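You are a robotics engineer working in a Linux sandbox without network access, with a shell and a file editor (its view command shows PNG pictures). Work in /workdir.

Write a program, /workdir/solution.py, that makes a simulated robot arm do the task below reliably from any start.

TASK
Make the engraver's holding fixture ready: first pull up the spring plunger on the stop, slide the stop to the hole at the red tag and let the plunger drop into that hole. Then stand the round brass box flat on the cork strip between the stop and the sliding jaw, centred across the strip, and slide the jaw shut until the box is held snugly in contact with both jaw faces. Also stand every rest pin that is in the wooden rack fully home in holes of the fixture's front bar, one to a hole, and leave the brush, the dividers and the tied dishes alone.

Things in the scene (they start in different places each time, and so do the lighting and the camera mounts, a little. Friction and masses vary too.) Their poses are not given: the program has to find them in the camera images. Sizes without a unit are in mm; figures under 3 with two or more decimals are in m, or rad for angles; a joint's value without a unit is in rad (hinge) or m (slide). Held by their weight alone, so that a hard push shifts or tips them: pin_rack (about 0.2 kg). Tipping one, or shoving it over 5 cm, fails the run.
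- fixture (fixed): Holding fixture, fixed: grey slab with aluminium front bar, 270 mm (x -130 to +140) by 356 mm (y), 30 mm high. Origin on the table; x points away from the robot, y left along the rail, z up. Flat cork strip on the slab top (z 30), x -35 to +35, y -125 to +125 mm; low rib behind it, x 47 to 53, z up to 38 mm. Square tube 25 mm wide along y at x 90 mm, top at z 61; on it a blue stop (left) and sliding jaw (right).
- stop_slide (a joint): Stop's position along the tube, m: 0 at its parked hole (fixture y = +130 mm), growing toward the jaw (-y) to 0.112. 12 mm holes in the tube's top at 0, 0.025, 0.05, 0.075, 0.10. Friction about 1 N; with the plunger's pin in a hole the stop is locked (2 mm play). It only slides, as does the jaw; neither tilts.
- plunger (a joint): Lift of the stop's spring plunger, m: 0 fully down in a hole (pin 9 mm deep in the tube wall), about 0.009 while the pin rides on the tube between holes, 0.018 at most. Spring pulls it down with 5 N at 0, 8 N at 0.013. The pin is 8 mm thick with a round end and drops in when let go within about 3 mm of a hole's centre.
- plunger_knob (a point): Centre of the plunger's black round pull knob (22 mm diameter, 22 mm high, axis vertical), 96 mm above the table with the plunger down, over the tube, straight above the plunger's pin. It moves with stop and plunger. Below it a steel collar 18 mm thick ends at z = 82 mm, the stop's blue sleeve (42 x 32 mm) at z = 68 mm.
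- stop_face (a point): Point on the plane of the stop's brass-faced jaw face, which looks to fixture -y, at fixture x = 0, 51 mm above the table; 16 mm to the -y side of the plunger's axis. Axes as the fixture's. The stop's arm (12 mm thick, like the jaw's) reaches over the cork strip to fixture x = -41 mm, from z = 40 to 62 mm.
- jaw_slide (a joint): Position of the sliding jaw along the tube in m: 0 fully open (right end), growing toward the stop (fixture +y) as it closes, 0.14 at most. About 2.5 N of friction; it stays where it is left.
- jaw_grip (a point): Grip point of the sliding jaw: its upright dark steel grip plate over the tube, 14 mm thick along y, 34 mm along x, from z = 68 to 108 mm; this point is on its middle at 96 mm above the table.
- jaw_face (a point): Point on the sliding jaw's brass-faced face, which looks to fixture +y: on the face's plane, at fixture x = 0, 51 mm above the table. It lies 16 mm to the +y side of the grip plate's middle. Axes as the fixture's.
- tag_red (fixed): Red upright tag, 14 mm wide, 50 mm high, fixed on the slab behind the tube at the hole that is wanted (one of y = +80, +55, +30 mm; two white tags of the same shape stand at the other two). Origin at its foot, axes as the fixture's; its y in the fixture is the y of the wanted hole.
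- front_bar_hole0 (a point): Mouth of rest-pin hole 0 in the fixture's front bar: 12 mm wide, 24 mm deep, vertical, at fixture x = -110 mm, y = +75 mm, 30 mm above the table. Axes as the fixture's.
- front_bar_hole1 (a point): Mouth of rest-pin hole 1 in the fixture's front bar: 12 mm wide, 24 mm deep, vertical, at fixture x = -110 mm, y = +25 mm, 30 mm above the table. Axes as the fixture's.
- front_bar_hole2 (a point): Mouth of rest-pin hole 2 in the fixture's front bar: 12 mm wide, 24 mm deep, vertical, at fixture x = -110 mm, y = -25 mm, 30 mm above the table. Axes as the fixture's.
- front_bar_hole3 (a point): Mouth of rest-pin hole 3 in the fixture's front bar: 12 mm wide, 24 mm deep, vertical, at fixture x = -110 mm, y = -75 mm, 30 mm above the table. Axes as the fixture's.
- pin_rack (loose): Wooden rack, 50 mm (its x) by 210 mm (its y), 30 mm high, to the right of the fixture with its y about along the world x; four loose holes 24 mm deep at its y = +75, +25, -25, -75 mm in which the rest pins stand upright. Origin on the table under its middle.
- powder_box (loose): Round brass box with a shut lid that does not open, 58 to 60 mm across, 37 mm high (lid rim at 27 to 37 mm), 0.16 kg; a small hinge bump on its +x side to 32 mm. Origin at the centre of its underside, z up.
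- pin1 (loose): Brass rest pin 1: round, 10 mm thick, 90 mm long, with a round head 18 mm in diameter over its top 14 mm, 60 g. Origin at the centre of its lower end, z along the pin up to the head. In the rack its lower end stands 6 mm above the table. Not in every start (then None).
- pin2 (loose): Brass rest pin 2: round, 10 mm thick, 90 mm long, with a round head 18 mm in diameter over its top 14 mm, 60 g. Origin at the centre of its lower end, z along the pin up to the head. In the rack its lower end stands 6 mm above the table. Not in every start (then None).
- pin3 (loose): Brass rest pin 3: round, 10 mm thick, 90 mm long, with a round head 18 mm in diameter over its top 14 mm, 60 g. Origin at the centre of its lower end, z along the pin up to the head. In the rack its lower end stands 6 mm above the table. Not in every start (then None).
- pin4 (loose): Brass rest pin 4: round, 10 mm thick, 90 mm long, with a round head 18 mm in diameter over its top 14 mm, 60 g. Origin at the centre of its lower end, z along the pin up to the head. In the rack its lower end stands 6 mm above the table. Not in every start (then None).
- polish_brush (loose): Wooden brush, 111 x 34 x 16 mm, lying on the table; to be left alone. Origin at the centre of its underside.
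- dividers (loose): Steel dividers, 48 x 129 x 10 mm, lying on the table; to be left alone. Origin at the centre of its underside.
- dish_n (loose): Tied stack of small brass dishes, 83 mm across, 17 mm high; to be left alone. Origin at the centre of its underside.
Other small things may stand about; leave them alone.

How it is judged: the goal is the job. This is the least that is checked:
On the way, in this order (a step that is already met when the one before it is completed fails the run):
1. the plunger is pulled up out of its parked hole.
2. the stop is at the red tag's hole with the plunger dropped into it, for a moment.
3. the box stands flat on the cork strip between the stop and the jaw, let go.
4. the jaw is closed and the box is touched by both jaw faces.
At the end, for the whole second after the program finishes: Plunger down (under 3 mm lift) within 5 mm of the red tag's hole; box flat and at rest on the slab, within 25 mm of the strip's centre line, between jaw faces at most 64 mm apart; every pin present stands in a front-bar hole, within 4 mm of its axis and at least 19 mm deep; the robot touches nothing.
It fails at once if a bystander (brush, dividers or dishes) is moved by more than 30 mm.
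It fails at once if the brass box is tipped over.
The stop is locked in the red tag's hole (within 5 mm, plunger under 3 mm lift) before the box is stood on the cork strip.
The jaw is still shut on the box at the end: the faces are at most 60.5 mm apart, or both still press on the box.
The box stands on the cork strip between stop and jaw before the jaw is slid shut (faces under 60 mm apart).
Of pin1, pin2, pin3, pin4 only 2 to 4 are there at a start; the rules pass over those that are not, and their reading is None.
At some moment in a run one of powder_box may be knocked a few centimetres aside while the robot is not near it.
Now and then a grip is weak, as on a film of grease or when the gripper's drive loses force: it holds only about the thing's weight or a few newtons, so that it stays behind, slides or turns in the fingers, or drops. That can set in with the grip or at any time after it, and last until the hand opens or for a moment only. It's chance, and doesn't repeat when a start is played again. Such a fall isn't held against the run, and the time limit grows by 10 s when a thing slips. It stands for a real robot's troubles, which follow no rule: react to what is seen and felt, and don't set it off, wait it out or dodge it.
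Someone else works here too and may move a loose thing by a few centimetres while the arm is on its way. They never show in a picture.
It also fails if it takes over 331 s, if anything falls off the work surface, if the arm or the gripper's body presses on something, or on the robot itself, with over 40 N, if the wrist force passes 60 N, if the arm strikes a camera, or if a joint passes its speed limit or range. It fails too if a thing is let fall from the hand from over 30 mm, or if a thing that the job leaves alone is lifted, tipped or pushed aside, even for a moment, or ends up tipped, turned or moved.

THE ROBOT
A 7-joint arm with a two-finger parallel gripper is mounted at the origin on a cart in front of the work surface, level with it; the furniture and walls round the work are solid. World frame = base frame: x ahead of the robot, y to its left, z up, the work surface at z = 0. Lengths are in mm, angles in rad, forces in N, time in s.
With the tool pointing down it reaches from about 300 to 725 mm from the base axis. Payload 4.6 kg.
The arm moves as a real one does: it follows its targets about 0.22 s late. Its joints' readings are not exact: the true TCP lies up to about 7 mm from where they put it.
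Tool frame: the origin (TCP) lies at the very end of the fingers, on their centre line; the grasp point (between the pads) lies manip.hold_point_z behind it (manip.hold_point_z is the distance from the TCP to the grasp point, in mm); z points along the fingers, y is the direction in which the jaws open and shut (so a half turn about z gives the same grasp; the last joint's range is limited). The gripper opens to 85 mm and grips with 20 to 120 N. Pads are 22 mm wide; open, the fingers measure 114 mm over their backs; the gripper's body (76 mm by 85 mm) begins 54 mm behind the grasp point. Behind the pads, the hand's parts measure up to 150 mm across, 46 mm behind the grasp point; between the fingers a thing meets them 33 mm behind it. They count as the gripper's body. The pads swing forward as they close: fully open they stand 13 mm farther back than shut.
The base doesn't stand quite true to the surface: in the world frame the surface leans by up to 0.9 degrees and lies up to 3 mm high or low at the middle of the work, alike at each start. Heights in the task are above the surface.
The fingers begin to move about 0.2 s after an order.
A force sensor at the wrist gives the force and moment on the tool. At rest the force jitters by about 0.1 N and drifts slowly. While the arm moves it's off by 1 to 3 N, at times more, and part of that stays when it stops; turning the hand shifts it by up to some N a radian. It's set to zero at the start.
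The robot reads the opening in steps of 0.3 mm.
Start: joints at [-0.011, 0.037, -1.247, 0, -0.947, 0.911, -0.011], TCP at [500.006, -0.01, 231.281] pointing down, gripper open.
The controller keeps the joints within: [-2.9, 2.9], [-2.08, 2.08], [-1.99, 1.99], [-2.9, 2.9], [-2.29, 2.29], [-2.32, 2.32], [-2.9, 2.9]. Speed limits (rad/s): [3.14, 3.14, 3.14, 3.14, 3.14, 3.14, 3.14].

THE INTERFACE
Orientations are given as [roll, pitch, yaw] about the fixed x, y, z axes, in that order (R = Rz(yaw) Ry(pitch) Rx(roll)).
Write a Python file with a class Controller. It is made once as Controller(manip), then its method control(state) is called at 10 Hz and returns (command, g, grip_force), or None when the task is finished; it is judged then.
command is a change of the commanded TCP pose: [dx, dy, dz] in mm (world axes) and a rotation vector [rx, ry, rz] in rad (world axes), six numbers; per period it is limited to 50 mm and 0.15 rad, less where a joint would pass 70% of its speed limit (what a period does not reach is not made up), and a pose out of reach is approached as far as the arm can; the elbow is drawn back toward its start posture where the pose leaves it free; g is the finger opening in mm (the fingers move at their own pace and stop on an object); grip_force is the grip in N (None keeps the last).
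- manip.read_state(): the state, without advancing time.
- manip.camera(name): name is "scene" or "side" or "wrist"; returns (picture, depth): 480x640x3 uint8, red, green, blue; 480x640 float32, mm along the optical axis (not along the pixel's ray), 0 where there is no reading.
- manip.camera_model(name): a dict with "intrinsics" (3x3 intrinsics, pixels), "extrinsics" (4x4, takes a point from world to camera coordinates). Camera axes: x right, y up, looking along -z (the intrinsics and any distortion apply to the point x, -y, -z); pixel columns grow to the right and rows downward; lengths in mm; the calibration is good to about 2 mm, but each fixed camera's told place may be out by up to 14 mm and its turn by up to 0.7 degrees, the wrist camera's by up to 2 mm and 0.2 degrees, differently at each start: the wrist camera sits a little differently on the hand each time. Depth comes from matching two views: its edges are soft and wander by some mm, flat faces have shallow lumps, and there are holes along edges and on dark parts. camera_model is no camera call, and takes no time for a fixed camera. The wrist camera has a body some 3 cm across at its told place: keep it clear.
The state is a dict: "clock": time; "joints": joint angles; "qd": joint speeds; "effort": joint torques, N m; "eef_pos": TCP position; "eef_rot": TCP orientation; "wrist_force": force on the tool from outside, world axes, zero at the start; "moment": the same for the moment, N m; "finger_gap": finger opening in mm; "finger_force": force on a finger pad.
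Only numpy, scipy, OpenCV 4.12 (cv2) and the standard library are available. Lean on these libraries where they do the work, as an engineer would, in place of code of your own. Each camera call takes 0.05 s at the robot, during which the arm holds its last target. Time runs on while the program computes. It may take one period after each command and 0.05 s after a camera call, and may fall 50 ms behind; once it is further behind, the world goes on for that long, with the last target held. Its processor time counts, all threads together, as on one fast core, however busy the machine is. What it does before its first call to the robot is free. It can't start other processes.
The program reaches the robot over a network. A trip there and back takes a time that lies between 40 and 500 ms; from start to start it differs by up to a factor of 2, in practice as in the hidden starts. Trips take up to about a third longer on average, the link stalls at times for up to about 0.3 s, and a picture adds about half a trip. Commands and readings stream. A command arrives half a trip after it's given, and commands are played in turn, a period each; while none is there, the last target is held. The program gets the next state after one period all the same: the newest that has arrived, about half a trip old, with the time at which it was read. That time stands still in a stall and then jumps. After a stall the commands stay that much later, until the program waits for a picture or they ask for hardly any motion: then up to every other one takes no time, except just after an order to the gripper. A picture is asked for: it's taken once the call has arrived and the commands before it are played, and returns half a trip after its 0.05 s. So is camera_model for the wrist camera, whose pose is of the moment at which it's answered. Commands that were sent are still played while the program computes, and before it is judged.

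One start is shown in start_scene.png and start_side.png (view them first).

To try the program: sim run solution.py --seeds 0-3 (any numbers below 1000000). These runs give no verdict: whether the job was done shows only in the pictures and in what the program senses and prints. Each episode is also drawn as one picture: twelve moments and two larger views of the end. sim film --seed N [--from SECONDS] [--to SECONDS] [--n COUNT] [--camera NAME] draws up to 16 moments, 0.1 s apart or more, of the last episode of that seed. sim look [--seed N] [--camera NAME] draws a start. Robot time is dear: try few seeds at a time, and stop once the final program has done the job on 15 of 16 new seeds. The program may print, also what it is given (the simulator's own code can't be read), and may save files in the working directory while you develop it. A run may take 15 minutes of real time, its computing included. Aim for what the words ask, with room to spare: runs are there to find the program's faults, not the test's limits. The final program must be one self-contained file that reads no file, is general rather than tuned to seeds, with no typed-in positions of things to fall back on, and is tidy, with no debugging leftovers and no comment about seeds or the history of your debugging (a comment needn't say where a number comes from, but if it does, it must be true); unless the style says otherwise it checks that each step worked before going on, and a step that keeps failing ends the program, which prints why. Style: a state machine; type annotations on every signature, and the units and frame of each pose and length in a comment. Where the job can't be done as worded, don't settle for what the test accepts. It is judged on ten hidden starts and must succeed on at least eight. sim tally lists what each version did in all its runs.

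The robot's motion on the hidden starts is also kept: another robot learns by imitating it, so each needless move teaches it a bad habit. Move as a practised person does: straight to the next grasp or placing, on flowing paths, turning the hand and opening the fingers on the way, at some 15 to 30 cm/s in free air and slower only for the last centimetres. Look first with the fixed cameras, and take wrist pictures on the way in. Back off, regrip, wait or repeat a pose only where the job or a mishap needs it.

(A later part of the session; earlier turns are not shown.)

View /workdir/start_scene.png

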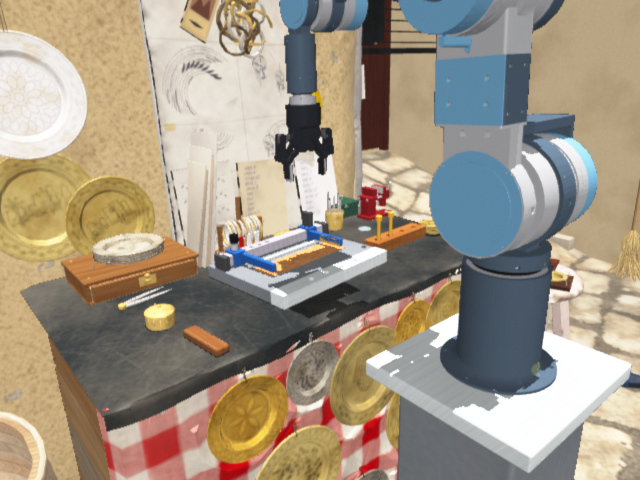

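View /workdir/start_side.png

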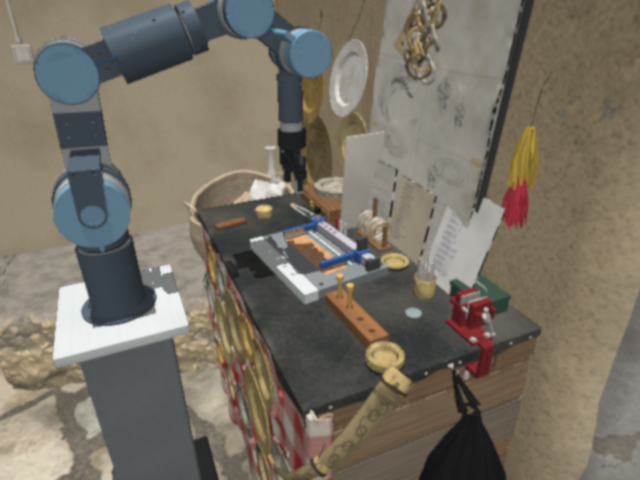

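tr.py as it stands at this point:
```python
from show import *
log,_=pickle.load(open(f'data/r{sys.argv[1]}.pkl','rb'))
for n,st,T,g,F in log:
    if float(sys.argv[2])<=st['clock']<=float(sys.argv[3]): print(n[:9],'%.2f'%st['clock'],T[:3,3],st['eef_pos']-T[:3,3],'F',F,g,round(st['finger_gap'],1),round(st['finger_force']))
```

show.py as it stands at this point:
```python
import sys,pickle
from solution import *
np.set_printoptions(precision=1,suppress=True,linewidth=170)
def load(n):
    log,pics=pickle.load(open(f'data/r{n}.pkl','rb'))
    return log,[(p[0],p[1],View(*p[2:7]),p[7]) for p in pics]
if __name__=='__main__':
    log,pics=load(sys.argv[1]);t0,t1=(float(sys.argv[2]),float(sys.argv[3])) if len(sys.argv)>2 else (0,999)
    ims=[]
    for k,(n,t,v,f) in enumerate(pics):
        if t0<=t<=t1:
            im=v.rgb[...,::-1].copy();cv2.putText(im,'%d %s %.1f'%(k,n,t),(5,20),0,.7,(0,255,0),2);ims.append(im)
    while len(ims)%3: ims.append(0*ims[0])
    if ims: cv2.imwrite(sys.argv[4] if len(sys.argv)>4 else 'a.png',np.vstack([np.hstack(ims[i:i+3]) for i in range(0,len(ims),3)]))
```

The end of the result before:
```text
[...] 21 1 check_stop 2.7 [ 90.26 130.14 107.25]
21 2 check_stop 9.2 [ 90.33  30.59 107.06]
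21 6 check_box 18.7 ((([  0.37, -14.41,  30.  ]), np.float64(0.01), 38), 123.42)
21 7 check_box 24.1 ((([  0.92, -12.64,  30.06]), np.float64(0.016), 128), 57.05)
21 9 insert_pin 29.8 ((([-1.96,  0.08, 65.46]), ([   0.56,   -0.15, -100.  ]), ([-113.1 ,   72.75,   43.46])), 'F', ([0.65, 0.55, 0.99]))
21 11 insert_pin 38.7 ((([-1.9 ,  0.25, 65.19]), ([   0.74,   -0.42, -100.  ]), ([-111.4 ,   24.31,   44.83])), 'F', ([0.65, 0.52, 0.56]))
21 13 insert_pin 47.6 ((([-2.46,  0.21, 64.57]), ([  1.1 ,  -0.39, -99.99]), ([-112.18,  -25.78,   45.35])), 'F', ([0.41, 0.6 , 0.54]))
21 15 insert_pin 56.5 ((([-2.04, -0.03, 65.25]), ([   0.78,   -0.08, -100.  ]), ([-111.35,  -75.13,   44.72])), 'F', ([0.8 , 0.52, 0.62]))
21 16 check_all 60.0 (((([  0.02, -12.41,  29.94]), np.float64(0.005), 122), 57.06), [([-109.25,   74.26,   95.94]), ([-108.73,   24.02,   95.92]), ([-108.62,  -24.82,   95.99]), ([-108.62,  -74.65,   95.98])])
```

```bash
cd /workdir; python3 tr.py 19 14.3 15.4 | cut -c1-120; python3 - <<'E'
from show import *
for r in (18,19,20,21):
    log,pics=load(r);n,t,v,f=[p for p in pics if p[0]=='check_box'][-1];f=refine_fixture(v,f);k=find_knob(v,f)
    x,y,z=cv2.split(v.in_frame(f));m=v.valid&(abs(x-90)<14)&(z>105.5)&(z<112)&(y<k[1]-50)&(y>-100)
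    print(r,k,'gap from knob and plate',k[1]-np.percentile(y[m],[4,96]).mean()-32)
E
for s in 100 101 102 103 104 105 106 107 108 109 110 111; do sim look --seed $s --camera side; done | tail -12
```

```text
pick_box 14.37 [543.5 384.   12.5] [0.3 0.  0.9] F [-0.  -0.1  0.3] 43.4 61.1 0
place_box 14.47 [543.4 384.   16. ] [ 0.6  0.2 -2.4] F [-3.5 -0.2 20.5] 43.4 55.5 28
place_box 14.56 [543.3 384.1  26.6] [  0.8   0.1 -12.9] F [-3.7 -1.2 21. ] 43.4 55.5 28
place_box 14.67 [543.  384.2  44.2] [  1.2   0.1 -30.6] F [-3.3 -1.9 20.6] 43.4 55.5 28
place_box 14.77 [542.8 383.6  64.9] [  1.5   0.8 -51.1] F [-1.1 -0.4  8.2] 43.4 55.5 30
place_box 14.79 [542.9 375.7  83.3] [  1.3   8.6 -69.3] F [ 0.1  0.3 -1. ] 43.4 55.3 32
place_box 14.95 [543.6 358.5  93.3] [ -0.3  25.1 -69.9] F [-1.1 -0.2 -0.7] 43.4 55.0 27
pick_box 15.06 [542.  357.1  95.6] [  3.5  27.9 -58.2] F [ 1.5 -0.2  5.9] 85.0 44.1 4
pick_box 15.17 [539.1 354.4  99.5] [  4.6  29.2 -52.9] F [-0.1 -0.5 -0.7] 85.0 43.5 0
pick_box 15.27 [536.3 351.9 103.4] [  7.   29.6 -41.9] F [-0.4  1.   0.1] 85.0 43.5 0
pick_box 15.36 [533.2 349.  107.7] [ 10.8  25.9 -31.8] F [ 0.  -0.3  0.7] 85.0 43.5 0
18 [ 90.6  82.7 106.8] gap from knob and plate 57.69316554873686
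19 [ 90.   31.9 106.9] gap from knob and plate 57.578258747537205
20 [ 90.3  82.6 106.8] gap from knob and plate 57.63984091105053
21 [ 90.8  32.2 107. ] gap from knob and plate 57.75284806774255
picture: /workdir/pics/look_1.png
picture: /workdir/pics/look_2.png
picture: /workdir/pics/look_3.png
picture: /workdir/pics/look_4.png
picture: /workdir/pics/look_5.png
picture: /workdir/pics/look_6.png
picture: /workdir/pics/look_7.png
picture: /workdir/pics/look_8.png
picture: /workdir/pics/look_9.png
picture: /workdir/pics/look_10.png
picture: /workdir/pics/look_11.png
picture: /workdir/pics/look_12.png
```

```bash
cd /workdir; python3 - <<'E'
import cv2,numpy as np
I=[cv2.imread(f'pics/look_{i}.png') for i in range(1,13)];print(I[0].shape)
I=[cv2.resize(i[160:410,160:560],None,fx=1.5,fy=1.5) for i in I]
cv2.imwrite('a.png',np.vstack([np.hstack(I[i:i+3]) for i in range(0,12,3)]))
E
awk 'length>110' solution.py | wc -l; sed -n '/^class State/,$p' solution.py
```

View /workdir/a.png

```text
(480, 640, 3)
5
class State(Enum):
    SURVEY = auto()
    CHECK_STOP = auto()
    SLIDE_STOP = auto()
    PICK_BOX = auto()
    PLACE_BOX = auto()
    CHECK_BOX = auto()
    OPEN_JAW = auto()
    CLOSE_JAW = auto()
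    PICK_PIN = auto()
    CARRY_PIN = auto()
    INSERT_PIN = auto()
    RECOVER_PIN = auto()
    PICK_FALLEN_PIN = auto()
    LAY_PIN = auto()
    CHECK_ALL = auto()
    DONE = auto()


Step = Generator[Array, None, State]  # yields commands, returns the next state


class Controller:
    """One method per state; each does its step, checks it and names the next state."""

    def __init__(self, manip: Any) -> None:
        self.arm = Arm(manip)
        self.hold = manip.hold_point_z  # mm from the TCP back to the grasp point
        self.fixture = np.eye(4)  # pose, world, mm, as of the last wrist picture
        self.rail = np.eye(4)  # the same, as seen with the hand leaning over the rail
        self.knob = np.zeros(3)  # top of the knob, fixture frame, mm
        self.hole_y: Optional[float] = None  # the red tag's hole, fixture frame, mm
        self.jaw_y = 0.0  # the jaw's face, fixture frame, mm
        self.shut_gap = 0.0  # mm between the faces up to which the box counts as clamped
        self.box: Optional[Array] = None  # centre of the box's underside when last seen, world, mm
        self.rack: list[Array] = []  # tops of the pins left in the rack, world, mm
        self.pin_count = FEWEST_PINS  # pins known to exist
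        self.filled: set[float] = set()  # y (fixture frame, mm) of the bar's holes that hold a pin
        self.held = Pin(np.zeros(3), -UP)  # the pin in the hand, tool frame, mm
        self.fallen: Optional[tuple[Pin, PinGrasp]] = None  # a fallen pin and how to take it
        self.pin_hue = 0.0  # of the pins' brass, see View
        self.trouble = ""  # what last went wrong
        self.commands = self.run()

    def control(self, state: dict[str, Any]) -> Optional[tuple[Array, float, float]]:
        self.arm.state = state
        command = next(self.commands, None)
        return None if command is None else (command, self.arm.gap, self.arm.grip_force)

    def run(self) -> Iterator[Array]:
        state, tries = State.SURVEY, Counter()
        try:
            while state is not State.DONE:
                tries[state, len(self.filled)] += 1
                if tries[state, len(self.filled)] > MAX_TRIES:
                    raise StepFailed(f"it keeps failing: {self.trouble}")
                state = yield from getattr(self, state.name.lower())()
            print(f"Done: stop locked, box clamped, {len(self.filled)} pins home.")
        except StepFailed as reason:
            print(f"Gave up in {state.name}: {reason}")

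    # Helpers

    def mishap(self, what: str) -> None:
        self.trouble = what
        print(f"{self.arm.state['clock']:.1f} s: {what}")

    def at(self, x: float, y: float, z: float) -> Array:
        """World point (mm) of a point in the fixture frame (mm)."""
        return apply(self.fixture, vec(x, y, z))

    def raised(self, point: Array, z: float) -> Array:
        """The world point (mm) moved up or down to `z` mm above the table."""
        x, y, _ = unapply(self.fixture, point)
        return self.at(x, y, z)

    def hand(self, yaw: float = 0.0, lean: float = 0.0) -> Array:
        """World orientation of the hand at `yaw` to the fixture, leaning toward the robot (rad)."""
        return self.fixture[:3, :3] @ join_turn(vec(0.0, -lean, yaw))

    def look(self) -> View:
        view = self.arm.look()
        self.fixture = refine_fixture(view, self.fixture)
        return view

    def lands(self, limit: float) -> Guard:
        """Guard: the hand, or what it holds, is pushed up with over `limit` N."""
        return lambda: self.arm.force[2] > limit

    def way_out(self, z: float) -> list[Leg]:
        """Legs that draw the open fingers back off a thing and up to `z` mm above the table."""
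        tool = self.arm.target
        if unapply(self.fixture, tool[:3, 3])[2] > z - 10:
            return []
        back = tool[:3, 3] - 25 * tool[:3, 2]
        return [(back, FREE_SPEED), (self.raised(back, max(z, unapply(self.fixture, back)[2])), FREE_SPEED)]

    def rail_point(self, y: float, lift: float = 0.0) -> Array:
        """TCP position (world, mm) that grips the knob or the plate at y (mm), `lift` mm up."""
        return apply(self.rail, vec(RAIL_X, y, GRIP_HEIGHT + lift)) + 13 * self.hand(lean=RAIL_LEAN)[:, 2]

    @property
    def stop_y(self) -> float:
        """y of the stop's face once it is set, fixture frame, mm."""
        return self.hole_y - FACE_OFFSET

    # The stop

    def survey(self) -> Step:
        arm = self.arm
        scene, side, wrist = arm.look_from("scene"), arm.look_from("side"), arm.look()
        arm.mount[:3, 3] -= mount_error(wrist, arm.state["finger_gap"])
        wrist = View(wrist.rgb, wrist.depth, wrist.intrinsics, wrist.tool @ arm.mount, wrist.tool)
        self.rail = self.fixture = refine_fixture(wrist, find_fixture(wrist))
        _, self.jaw_y = find_faces(wrist, self.fixture, PARKED_Y - FACE_OFFSET)
        if self.jaw_y is None:
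            raise StepFailed("the wrist camera does not show the sliding jaw")
        self.box = first_found(spot_box(view, self.fixture) for view in (scene, side))
        pin = first_found(spot_rack_pin(view, self.fixture) for view in (side, scene))
        self.rack = [] if pin is None else [pin]
        arm.gap = 40.0
        yield from arm.move([(self.rail_point(PARKED_Y, 55), FREE_SPEED)], self.hand(lean=RAIL_LEAN))
        yield from arm.settle(3.0)
        return State.CHECK_STOP

    def check_stop(self) -> Step:
        """From above the knob: is the plunger down in the red tag's hole?"""
        view = self.look()
        self.hole_y = self.hole_y or find_red_tag(view, self.fixture)
        knob = find_knob(view, self.fixture)
        if knob is None or self.hole_y is None:
            self.mishap("the knob or the red tag is not seen")
            yield from self.arm.move([(self.arm.position + vec(-5, -8, 8), NEAR_SPEED)])
            yield from self.arm.settle(3.0)
            return State.CHECK_STOP
        self.knob, self.rail = knob, self.fixture
        if abs(knob[1] - self.hole_y) < 5 and knob[2] < KNOB_TOP + 3.5:
            return State.PICK_BOX
        self.trouble = "the plunger is not down in the red tag's hole"
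        return State.SLIDE_STOP

    def slide_stop(self) -> Step:
        """Grip the knob, pull it up, slide the stop to the red tag and let the plunger drop."""
        arm = self.arm
        y, lift = self.knob[1], self.knob[2] - KNOB_TOP
        legs = [(self.rail_point(y, lift + 28), NEAR_SPEED), (self.rail_point(y, lift), 70.0)]
        if not (yield from arm.move(legs, self.hand(lean=RAIL_LEAN), guard=self.lands(12))):
            self.mishap("the fingers met something on the way to the knob")
        elif not (yield from arm.grip(2 * KNOB_RADIUS, 30.0)):
            self.mishap("the fingers missed the knob")
        else:
            yield from arm.move([(self.rail_point(y, 14), 50.0)], guard=lambda: arm.force[2] < -25)
            yield from arm.settle(2.5)

            def slipped() -> bool:
                """The spring no longer pulls on the hand, or the stop is caught in a hole."""
                return arm.force[2] > -4.8 or abs(arm.force @ self.rail[:3, 1]) > 8

            way = np.clip(self.hole_y - y, -10, 10)  # mm: gently, until the pin has surely left its hole
            legs = [(self.rail_point(y + way, 14), 20.0), (self.rail_point(self.hole_y, 14), 38.0)]
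            if not ((yield from arm.move(legs, guard=slipped)) and (yield from arm.settle(2.0, slipped))):
                self.mishap("the knob slipped in the fingers")
        yield from arm.release(40.0)
        yield from arm.move([(self.raised(arm.position, 140), FREE_SPEED)])
        yield from arm.settle(20.0)
        return State.CHECK_STOP

    # The box

    def pick_box(self) -> Step:
        """Look at the box on the way in, then grip it clear of its hinge and its neighbours."""
        arm = self.arm
        arm.gap = FULL_GAP
        if self.box is None:
            self.box = yield from self.search_box()
        floor = unapply(self.fixture, self.box)[2]
        rot = self.hand(np.radians(70.0))
        yield from arm.move([(self.raised(self.box, 125 + floor) - 55 * rot[:, 0], FREE_SPEED)], rot)
        yield from arm.settle(25.0)
        view = self.look()
        box = find_box(view, self.fixture, self.box, 170.0)
        if box is None:
            self.mishap("the box is not where it was last seen")
            self.box = None
            return State.PICK_BOX
        self.box, rot = box.base, self.box_grasp(view, box)
        up = self.fixture[:3, 2]
        yield from arm.move([(self.box + 58 * up, FREE_SPEED)], rot, turning=(0.0, 0.9))
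        yield from arm.settle(12.0)
        box = find_box(arm.look(), self.fixture, self.box, 80.0)
        if box is None or np.linalg.norm(box.base - self.box) > 10:
            self.mishap("the box has been moved")
            self.box = self.box if box is None else box.base
            return State.PICK_BOX
        self.box = box.base
        legs = [(self.box + 40 * up, NEAR_SPEED), (self.box + 8 * up, 80.0)]
        if not (yield from arm.move(legs, guard=self.lands(10))):
            self.mishap("the fingers met something on the way to the box")
        elif (yield from arm.grip(2 * BOX_RADIUS, 30.0)):
            return State.PLACE_BOX
        else:
            self.mishap("the fingers missed the box")
        yield from arm.release(FULL_GAP)
        yield from arm.move([(self.box + 80 * up, NEAR_SPEED)])
        return State.PICK_BOX

    def search_box(self) -> Generator[Array, None, Array]:
        """Look for the box from high up; the centre of its underside (world, mm)."""
        for point in (self.arm.position, self.at(-40, 0, 0), self.at(-40, 2 * SLAB_HALF, 0)):
            yield from self.arm.move([(self.raised(point, 240), FREE_SPEED)], self.hand())
            yield from self.arm.settle(10.0)
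            box = find_box(self.look(), self.fixture, point, 300.0)
            if box is not None:
                return box.base
        raise StepFailed("the box is nowhere to be seen with its lid up")

    def box_grasp(self, view: View, box: Box) -> Array:
        """Hand orientation (world) with free room that keeps hinge and clasp off pads and jaws."""
        points = view.points[::3, ::3][view.valid[::3, ::3]]
        distance = np.linalg.norm((points - box.base)[:, :2], axis=1)
        points = points[(distance > BOX_RADIUS + 5) & (distance < 120)]

        def cost(yaw: float) -> float:
            from_pads = abs((box.hinge_yaw - yaw) % np.pi - np.pi / 2)
            grasp = make_pose(self.hand(yaw), box.base + 8 * self.fixture[:3, 2])
            hits = sum(count_hits(points, grasp, gap) for gap in (FULL_GAP, 2 * BOX_RADIUS))
            return hits / 5 + 0.3 * abs(yaw - np.radians(75.0)) + 4 * abs(from_pads - np.radians(40.0))

        return self.hand(min(np.radians(np.arange(-10.0, 156.0, 5.0)), key=cost))

    def place_box(self) -> Step:
        """Carry the box over the stop's arm and stand it on the cork, against the stop's face."""
        arm = self.arm
        base = unapply(arm.target, self.box)  # the box's underside, tool frame, mm
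        over = self.at(0, self.stop_y - BOX_RADIUS - 6, ARM_TOP + 16)
        legs = [(self.raised(self.box, ARM_TOP + 24), FREE_SPEED), (over, FREE_SPEED)]
        yield from arm.move(legs, self.hand(np.pi / 2), lead=base, bend=45.0, turning=(0.15, 0.95),
                            until=arm.empty)
        if not arm.empty():
            yield from arm.settle(4.0)
            view = self.look()
        if arm.empty() or held_patch(view) is None:
            self.mishap("the box slipped out of the fingers")
            self.box = self.raised(arm.state["eef_pos"], 0.0)
            return State.PICK_BOX
        rot, box = self.hand(np.pi / 2), find_box(view, self.fixture, apply(view.tool, base), 25.0)
        if box is not None:
            base, askew = unapply(view.tool, box.base), swing(box.axis, self.fixture[:3, 2])
            if 0.06 < np.linalg.norm(askew) < 0.5:
                rot = turn(askew) @ rot
        y = (find_faces(view, self.fixture, self.stop_y)[0] or self.stop_y) - BOX_RADIUS
        legs = [(self.at(0, y - 5, ARM_TOP), NEAR_SPEED), (self.at(0, y - 4, SLAB_TOP + 5), 80.0),
                (self.at(0, y - 0.5, SLAB_TOP + 0.7), 20.0)]
        yield from arm.move(legs, rot, lead=base, bend=8.0, turning=(0.0, 0.6),
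                            guard=lambda: arm.force[2] > 12 or arm.empty())
        self.box = self.at(0, y, SLAB_TOP)
        if unapply(self.fixture, apply(arm.target, base))[2] > SLAB_TOP + 15 and not arm.empty():
            self.mishap("the box met something on its way down")
            self.box = apply(arm.target, base)
            return State.PLACE_BOX
        yield from arm.release(78.0)
        yield from arm.move([(self.raised(arm.position, 122), FREE_SPEED)])
        yield from arm.settle(30.0)
        return State.CHECK_BOX

    def check_box(self) -> Step:
        yield from ()
        return self.judge_box(self.look())

    def judge_box(self, view: View) -> State:
        """What the picture says is still to be done for the box; PICK_PIN if it is clamped."""
        box = find_box(view, self.fixture, self.box, 120.0)
        stop, jaw = find_faces(view, self.fixture, self.stop_y)
        stop, self.jaw_y = stop or self.stop_y, self.jaw_y if jaw is None else jaw
        self.box = self.box if box is None else box.base
        x, y, z = unapply(self.fixture, self.box)
        if (box is None or box.axis @ self.fixture[:3, 2] < np.cos(0.07) or abs(z - SLAB_TOP) > 3 or abs(x) > 8
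                or not stop - BOX_RADIUS - 15 < y < stop):
            self.mishap("the box does not stand flat on the middle of the cork by the stop")
            return State.OPEN_JAW if self.jaw_y > stop - 2 * BOX_RADIUS - 25 else State.PICK_BOX
        if stop - self.jaw_y > self.shut_gap:
            self.trouble = "the jaw does not shut on the box"
            return State.CLOSE_JAW
        self.shut_gap = min(self.shut_gap, stop - self.jaw_y + 0.8)
        return State.PICK_PIN

    # The jaw

    def pushing_jaw(self, face_y: float, way: float) -> Array:
        """TCP position (world, mm) that has the jaw's face at face_y (fixture frame, mm).

        way: +1 when a pad pushes the plate toward the stop, -1 when it pushes it away.
        """
        return self.rail_point(face_y - FACE_OFFSET + way * JAW_PLAY)

    def straddle_jaw(self) -> Generator[Array, None, bool]:
        """Bring the fingers down on both sides of the grip plate; a grip would strain the rail."""
        arm, y = self.arm, self.jaw_y - FACE_OFFSET
        arm.gap, arm.grip_force = PLATE_THICKNESS + 2 * JAW_PLAY, 60.0
        legs = [(self.rail_point(y, 50), FREE_SPEED), (self.rail_point(y, 22), NEAR_SPEED),
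                (self.rail_point(y), 70.0)]
        if (yield from arm.move(legs, self.hand(lean=RAIL_LEAN), bend=20.0, turning=(0.0, 0.75),
                                guard=self.lands(12))):
            arm.bias = arm.state["wrist_force"]
            return True
        self.mishap("the fingers met something on the way to the jaw")
        return False

    def leave_jaw(self, way: float) -> Iterator[Array]:
        """Ease off the plate, pushed along `way` * y, and rise to where the camera sees the box."""
        off = self.arm.position + self.rail[:3, :3] @ vec(0, -way * JAW_PLAY, 2)
        legs = [(off, NEAR_SPEED), (self.raised(off, 135), FREE_SPEED),
                (self.at(-15, self.stop_y - 45, 140), FREE_SPEED)]
        yield from self.arm.move(legs, self.hand(), bend=22.0, turning=(0.35, 1.0))
        yield from self.arm.settle(25.0)

    def close_jaw(self) -> Step:
        """Slide the jaw up to the box, then creep on until the box is felt against the stop."""
        arm, along = self.arm, self.rail[:3, 1]
        if (yield from self.straddle_jaw()):
            touch = unapply(self.fixture, self.box)[1] - BOX_RADIUS
            shut = self.stop_y - 2 * BOX_RADIUS
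            legs = [(self.pushing_jaw(touch - 1, 1), 100.0), (self.pushing_jaw(shut + 13, 1), 10.0)]
            if (yield from arm.move(legs, bend=0.0, until=lambda: arm.force @ along < -9)):
                yield from arm.settle(1.0)
            if arm.force @ along > -9:
                self.mishap("the jaw met no resistance")
            elif (arm.position - arm.state["eef_pos"]) @ along > 15:
                self.mishap("the jaw met something early")
                yield from arm.halt()
            else:
                self.shut_gap = 60.0
            self.jaw_y = unapply(self.rail, arm.state["eef_pos"])[1] + FACE_OFFSET - JAW_PLAY
        yield from self.leave_jaw(1)
        return State.CHECK_BOX

    def open_jaw(self) -> Step:
        """Make room to place the box again."""
        arm = self.arm
        if (yield from self.straddle_jaw()):
            yield from arm.move([(self.pushing_jaw(JAW_OPEN_Y, -1), 100.0)],
                                guard=lambda: arm.force @ self.rail[:3, 1] > 12)
            self.jaw_y, self.shut_gap = JAW_OPEN_Y, 0.0
        yield from self.leave_jaw(-1)
        return State.CHECK_BOX

    # The pins

    def pick_pin(self) -> Step:
        """Look at the rack on the way in and grip the head of the pin nearest the fixture."""
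        arm = self.arm
        if not self.rack:
            return State.CHECK_ALL
        arm.gap = 36.0
        up = self.fixture[:3, 2]
        legs = self.way_out(PIN_TOP + 36) + [(self.rack[0] + 34 * up, FREE_SPEED)]
        yield from arm.move(legs, self.hand(), bend=22.0, turning=(0.15, 1.0))
        yield from arm.settle(6.0)
        view = arm.look()
        heads = [apply(self.fixture, head) for head in find_heads(view, self.fixture)
                 if head[1] < -SLAB_HALF]
        self.rack = [head for head in heads if np.linalg.norm(head - self.rack[0]) < 220]
        if not self.rack:
            self.mishap("no pin stands where one was last seen")
            return State.CHECK_ALL
        self.pin_count = max(self.pin_count, len(self.filled) + len(self.rack))
        top = self.rack[0]
        self.pin_hue = float(np.nanmedian(view.sample(view.hue, top + np.c_[5 * ring(12), np.zeros(12)])))
        if np.linalg.norm((top - arm.position)[:2]) > 45:
            return State.PICK_PIN
        depth = self.hold + HEAD_LENGTH / 2  # mm from the pin's top down to the TCP
        legs = [(top + 12 * up, NEAR_SPEED), (top - depth * up, 80.0)]
        if not (yield from arm.move(legs, bend=10.0, guard=self.lands(8))):
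            self.mishap("the fingers met something on the way to the pin")
        elif (yield from arm.grip(2 * HEAD_RADIUS, 22.0)):
            self.held, self.rack = Pin((PIN_LENGTH - depth) * UP, -UP), self.rack[1:]
            return State.CARRY_PIN
        else:
            self.mishap("the fingers missed the pin")
        yield from arm.release(36.0)
        return State.PICK_PIN

    def next_hole(self) -> float:
        """y (fixture frame, mm) of the free hole farthest from the rack."""
        return next(y for y in HOLE_YS if y not in self.filled)

    def upright(self) -> Array:
        """Hand orientation (world) that stands the held pin upright, any slant to the free side."""
        rot, up = self.arm.target[:3, :3], self.fixture[:3, 2]
        rot = turn(swing(rot @ self.held.axis, up)) @ rot
        x, y, z = -rot[:, 2] @ self.fixture[:3, :3]
        return rot if z > 0.94 else turn((SLANT_SIDE - np.arctan2(y, x)) * up) @ rot

    def carry_pin(self) -> Step:
        """Lift the pin and bring its tip over the bar's next hole."""
        arm, y = self.arm, self.next_hole()
        tip = apply(arm.target, self.held.tip)
        passes_pins = any(other < y for other in self.filled)
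        if self.held.axis[2] < -0.99 and not passes_pins:
            legs = [(self.raised(tip, SLAB_TOP + 40), 160.0),
                    (self.at(HOLE_X + 8, y - 70, SLAB_TOP + 26), FREE_SPEED)]
        else:
            legs = [(self.raised(tip, PIN_TOP + 25), 160.0), (self.at(HOLE_X, y, PIN_TOP + 25), 160.0)]
        legs.append((self.at(HOLE_X, y, SLAB_TOP + PIN_HOVER), legs[-1][1]))
        yield from arm.move(legs, self.upright(), lead=self.held.tip, bend=24.0, turning=(0.25, 0.75),
                            until=arm.empty)
        return State.INSERT_PIN

    def insert_pin(self) -> Step:
        """Line the pin up with the hole, both seen in one picture, and push it home."""
        arm, y = self.arm, self.next_hole()
        if not arm.empty():
            yield from arm.settle(2.0)
            view = self.look()
        if arm.empty() or (patch := held_patch(view)) is None:
            self.mishap("the pin slipped out of the fingers")
            return State.RECOVER_PIN
        pin = fit_pin(view, patch)
        if pin is not None:
            self.held = Pin(unapply(view.tool, pin.tip), pin.axis @ view.tool[:3, :3])
        rot, hover = self.upright(), self.at(HOLE_X, y, SLAB_TOP + PIN_HOVER)
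        askew = Rotation.from_matrix(rot @ view.tool[:3, :3].T).magnitude()
        if askew > 0.08 or np.linalg.norm(apply(view.tool, self.held.tip) - hover) > 12:
            self.mishap("the pin has shifted in the fingers")
        else:
            legs = [(self.at(HOLE_X, y, SLAB_TOP + z), speed)
                    for z, speed in ((7, 60.0), (1.5, 30.0), (-6.5, 11.0), (1.5 - HOLE_DEPTH, 50.0))]
            if (yield from arm.move(legs, rot, lead=self.held.tip, bend=3.0, turning=(0.0, 0.25),
                                    guard=lambda: arm.force[2] > 5 or arm.empty())):
                yield from arm.release(36.0)
                self.filled.add(y)
                return State.PICK_PIN
            self.mishap("the pin did not go down its hole")
        yield from arm.move([(hover, NEAR_SPEED)], rot, lead=self.held.tip, until=arm.empty)
        return State.INSERT_PIN

    def recover_pin(self) -> Step:
        """Find out from above where a lost pin is: in the rack, in a hole, or lying about."""
        arm = self.arm
        x, y, _ = unapply(self.fixture, arm.state["eef_pos"])
        for x, y in ((max(x - 30, HOLE_X), y), (HOLE_X, -240), (10, -240), (10, 60), (HOLE_X, 60)):
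            arm.gap = 36.0
            yield from arm.move(self.way_out(PIN_TOP + 36) + [(self.at(x, y, 190), FREE_SPEED)], self.hand(),
                                turning=(0.3, 1.0))
            yield from arm.settle(5.0)
            view = self.look()
            heads = find_heads(view, self.fixture)
            self.filled |= filled_holes(heads)
            standing = [apply(self.fixture, head) for head in heads if head[1] < -SLAB_HALF]
            self.rack = max(standing, self.rack, key=len)
            if len(self.filled) + len(self.rack) >= self.pin_count:
                return State.PICK_PIN
            pin = find_fallen_pin(view, self.fixture, self.pin_hue)
            grasp = pin and choose_pin_grasp(view, pin, self.fixture[:3, 2])
            if grasp is not None:
                self.fallen = pin, grasp
                return State.PICK_FALLEN_PIN
            if pin is not None:
                break
        if self.rack:
            return State.PICK_PIN
        raise StepFailed("a pin is nowhere to be seen" if pin is None
                         else "there is no room for the fingers round a fallen pin")

    def pick_fallen_pin(self) -> Step:
        """Grip the fallen pin, after another look at it from close by."""
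        arm, up = self.arm, self.fixture[:3, 2]
        pin, grasp = self.fallen
        pose = grasp.pose(pin, up)
        legs = [(self.raised(apply(pose, -70 * UP), 150), FREE_SPEED),
                (apply(pose, -70 * UP), FREE_SPEED), (apply(pose, -45 * UP), NEAR_SPEED)]
        arm.gap = grasp.width + PIN_CLEARANCE
        yield from arm.move(legs, pose[:3, :3], turning=(0.0, 0.5), guard=self.lands(15))
        yield from arm.settle(2.0)
        seen = find_fallen_pin(arm.look(), self.fixture, self.pin_hue)
        if seen is None or np.linalg.norm(seen.tip - pin.tip) > 25 or seen.axis @ pin.axis < 0.95:
            self.mishap("the fallen pin is not where it was seen")
            return State.RECOVER_PIN
        pose = grasp.pose(seen, up)
        legs = [(apply(pose, -25 * UP), 80.0), (apply(pose, -6 * UP), 50.0), (pose[:3, 3], 15.0)]
        yield from arm.move(legs, pose[:3, :3], bend=6.0, turning=(0.0, 0.4), guard=self.lands(6))
        if not (yield from arm.grip(grasp.width, 30.0)):
            self.mishap("the fingers missed the fallen pin")
            yield from arm.release(grasp.width + PIN_CLEARANCE)
            return State.RECOVER_PIN
        self.held = Pin(unapply(arm.target, seen.tip), seen.axis @ arm.target[:3, :3])
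        return State.CARRY_PIN if grasp.slant < np.pi / 2 else State.LAY_PIN

    def lay_pin(self) -> Step:
        """Lay a pin that could only be gripped square on the open slab, its head to the free side."""
        arm, up = self.arm, self.fixture[:3, 2]
        grasp = replace(self.fallen[1], roll=0.0)
        rise = (HEAD_RADIUS - PIN_RADIUS) / (PIN_LENGTH - HEAD_LENGTH)
        laid = Pin(self.at(-75, -55, SLAB_TOP + PIN_RADIUS + 1.5), self.fixture[:3, :3] @ unit(vec(0, -1, rise)))
        pose = grasp.pose(laid, up)
        legs = [(self.raised(arm.position, PIN_TOP + 30), 160.0), (self.raised(pose[:3, 3], PIN_TOP + 30), 160.0),
                (pose[:3, 3] + 35 * up, 160.0)]
        yield from arm.move(legs, pose[:3, :3], turning=(0.3, 0.75), until=arm.empty)
        if not arm.empty():
            yield from arm.settle(3.0)
            self.look()
            spot = self.raised(pose[:3, 3], SLAB_TOP + 3.0)
            yield from arm.move([(spot + 6 * up, 80.0), (spot, 15.0)], guard=self.lands(5))
            yield from arm.release(grasp.width + PIN_CLEARANCE)
        return State.RECOVER_PIN

    def check_all(self) -> Step:
        """Rise clear of the work and look it all over."""
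        arm = self.arm
        legs = self.way_out(PIN_TOP + 40) + [(self.at(-102, 10, 180), FREE_SPEED)]
        yield from arm.move(legs, self.hand(), turning=(0.3, 1.0))
        yield from arm.settle(10.0)
        view = self.look()
        self.filled = filled_holes(find_heads(view, self.fixture))
        if len(self.filled) < self.pin_count:
            self.mishap("a pin is missing from the bar")
            return State.RECOVER_PIN
        state = self.judge_box(view)
        return State.DONE if state is State.PICK_PIN else state


def first_found(candidates: Iterator[Optional[Array]]) -> Optional[Array]:
    return next((found for found in candidates if found is not None), None)
```

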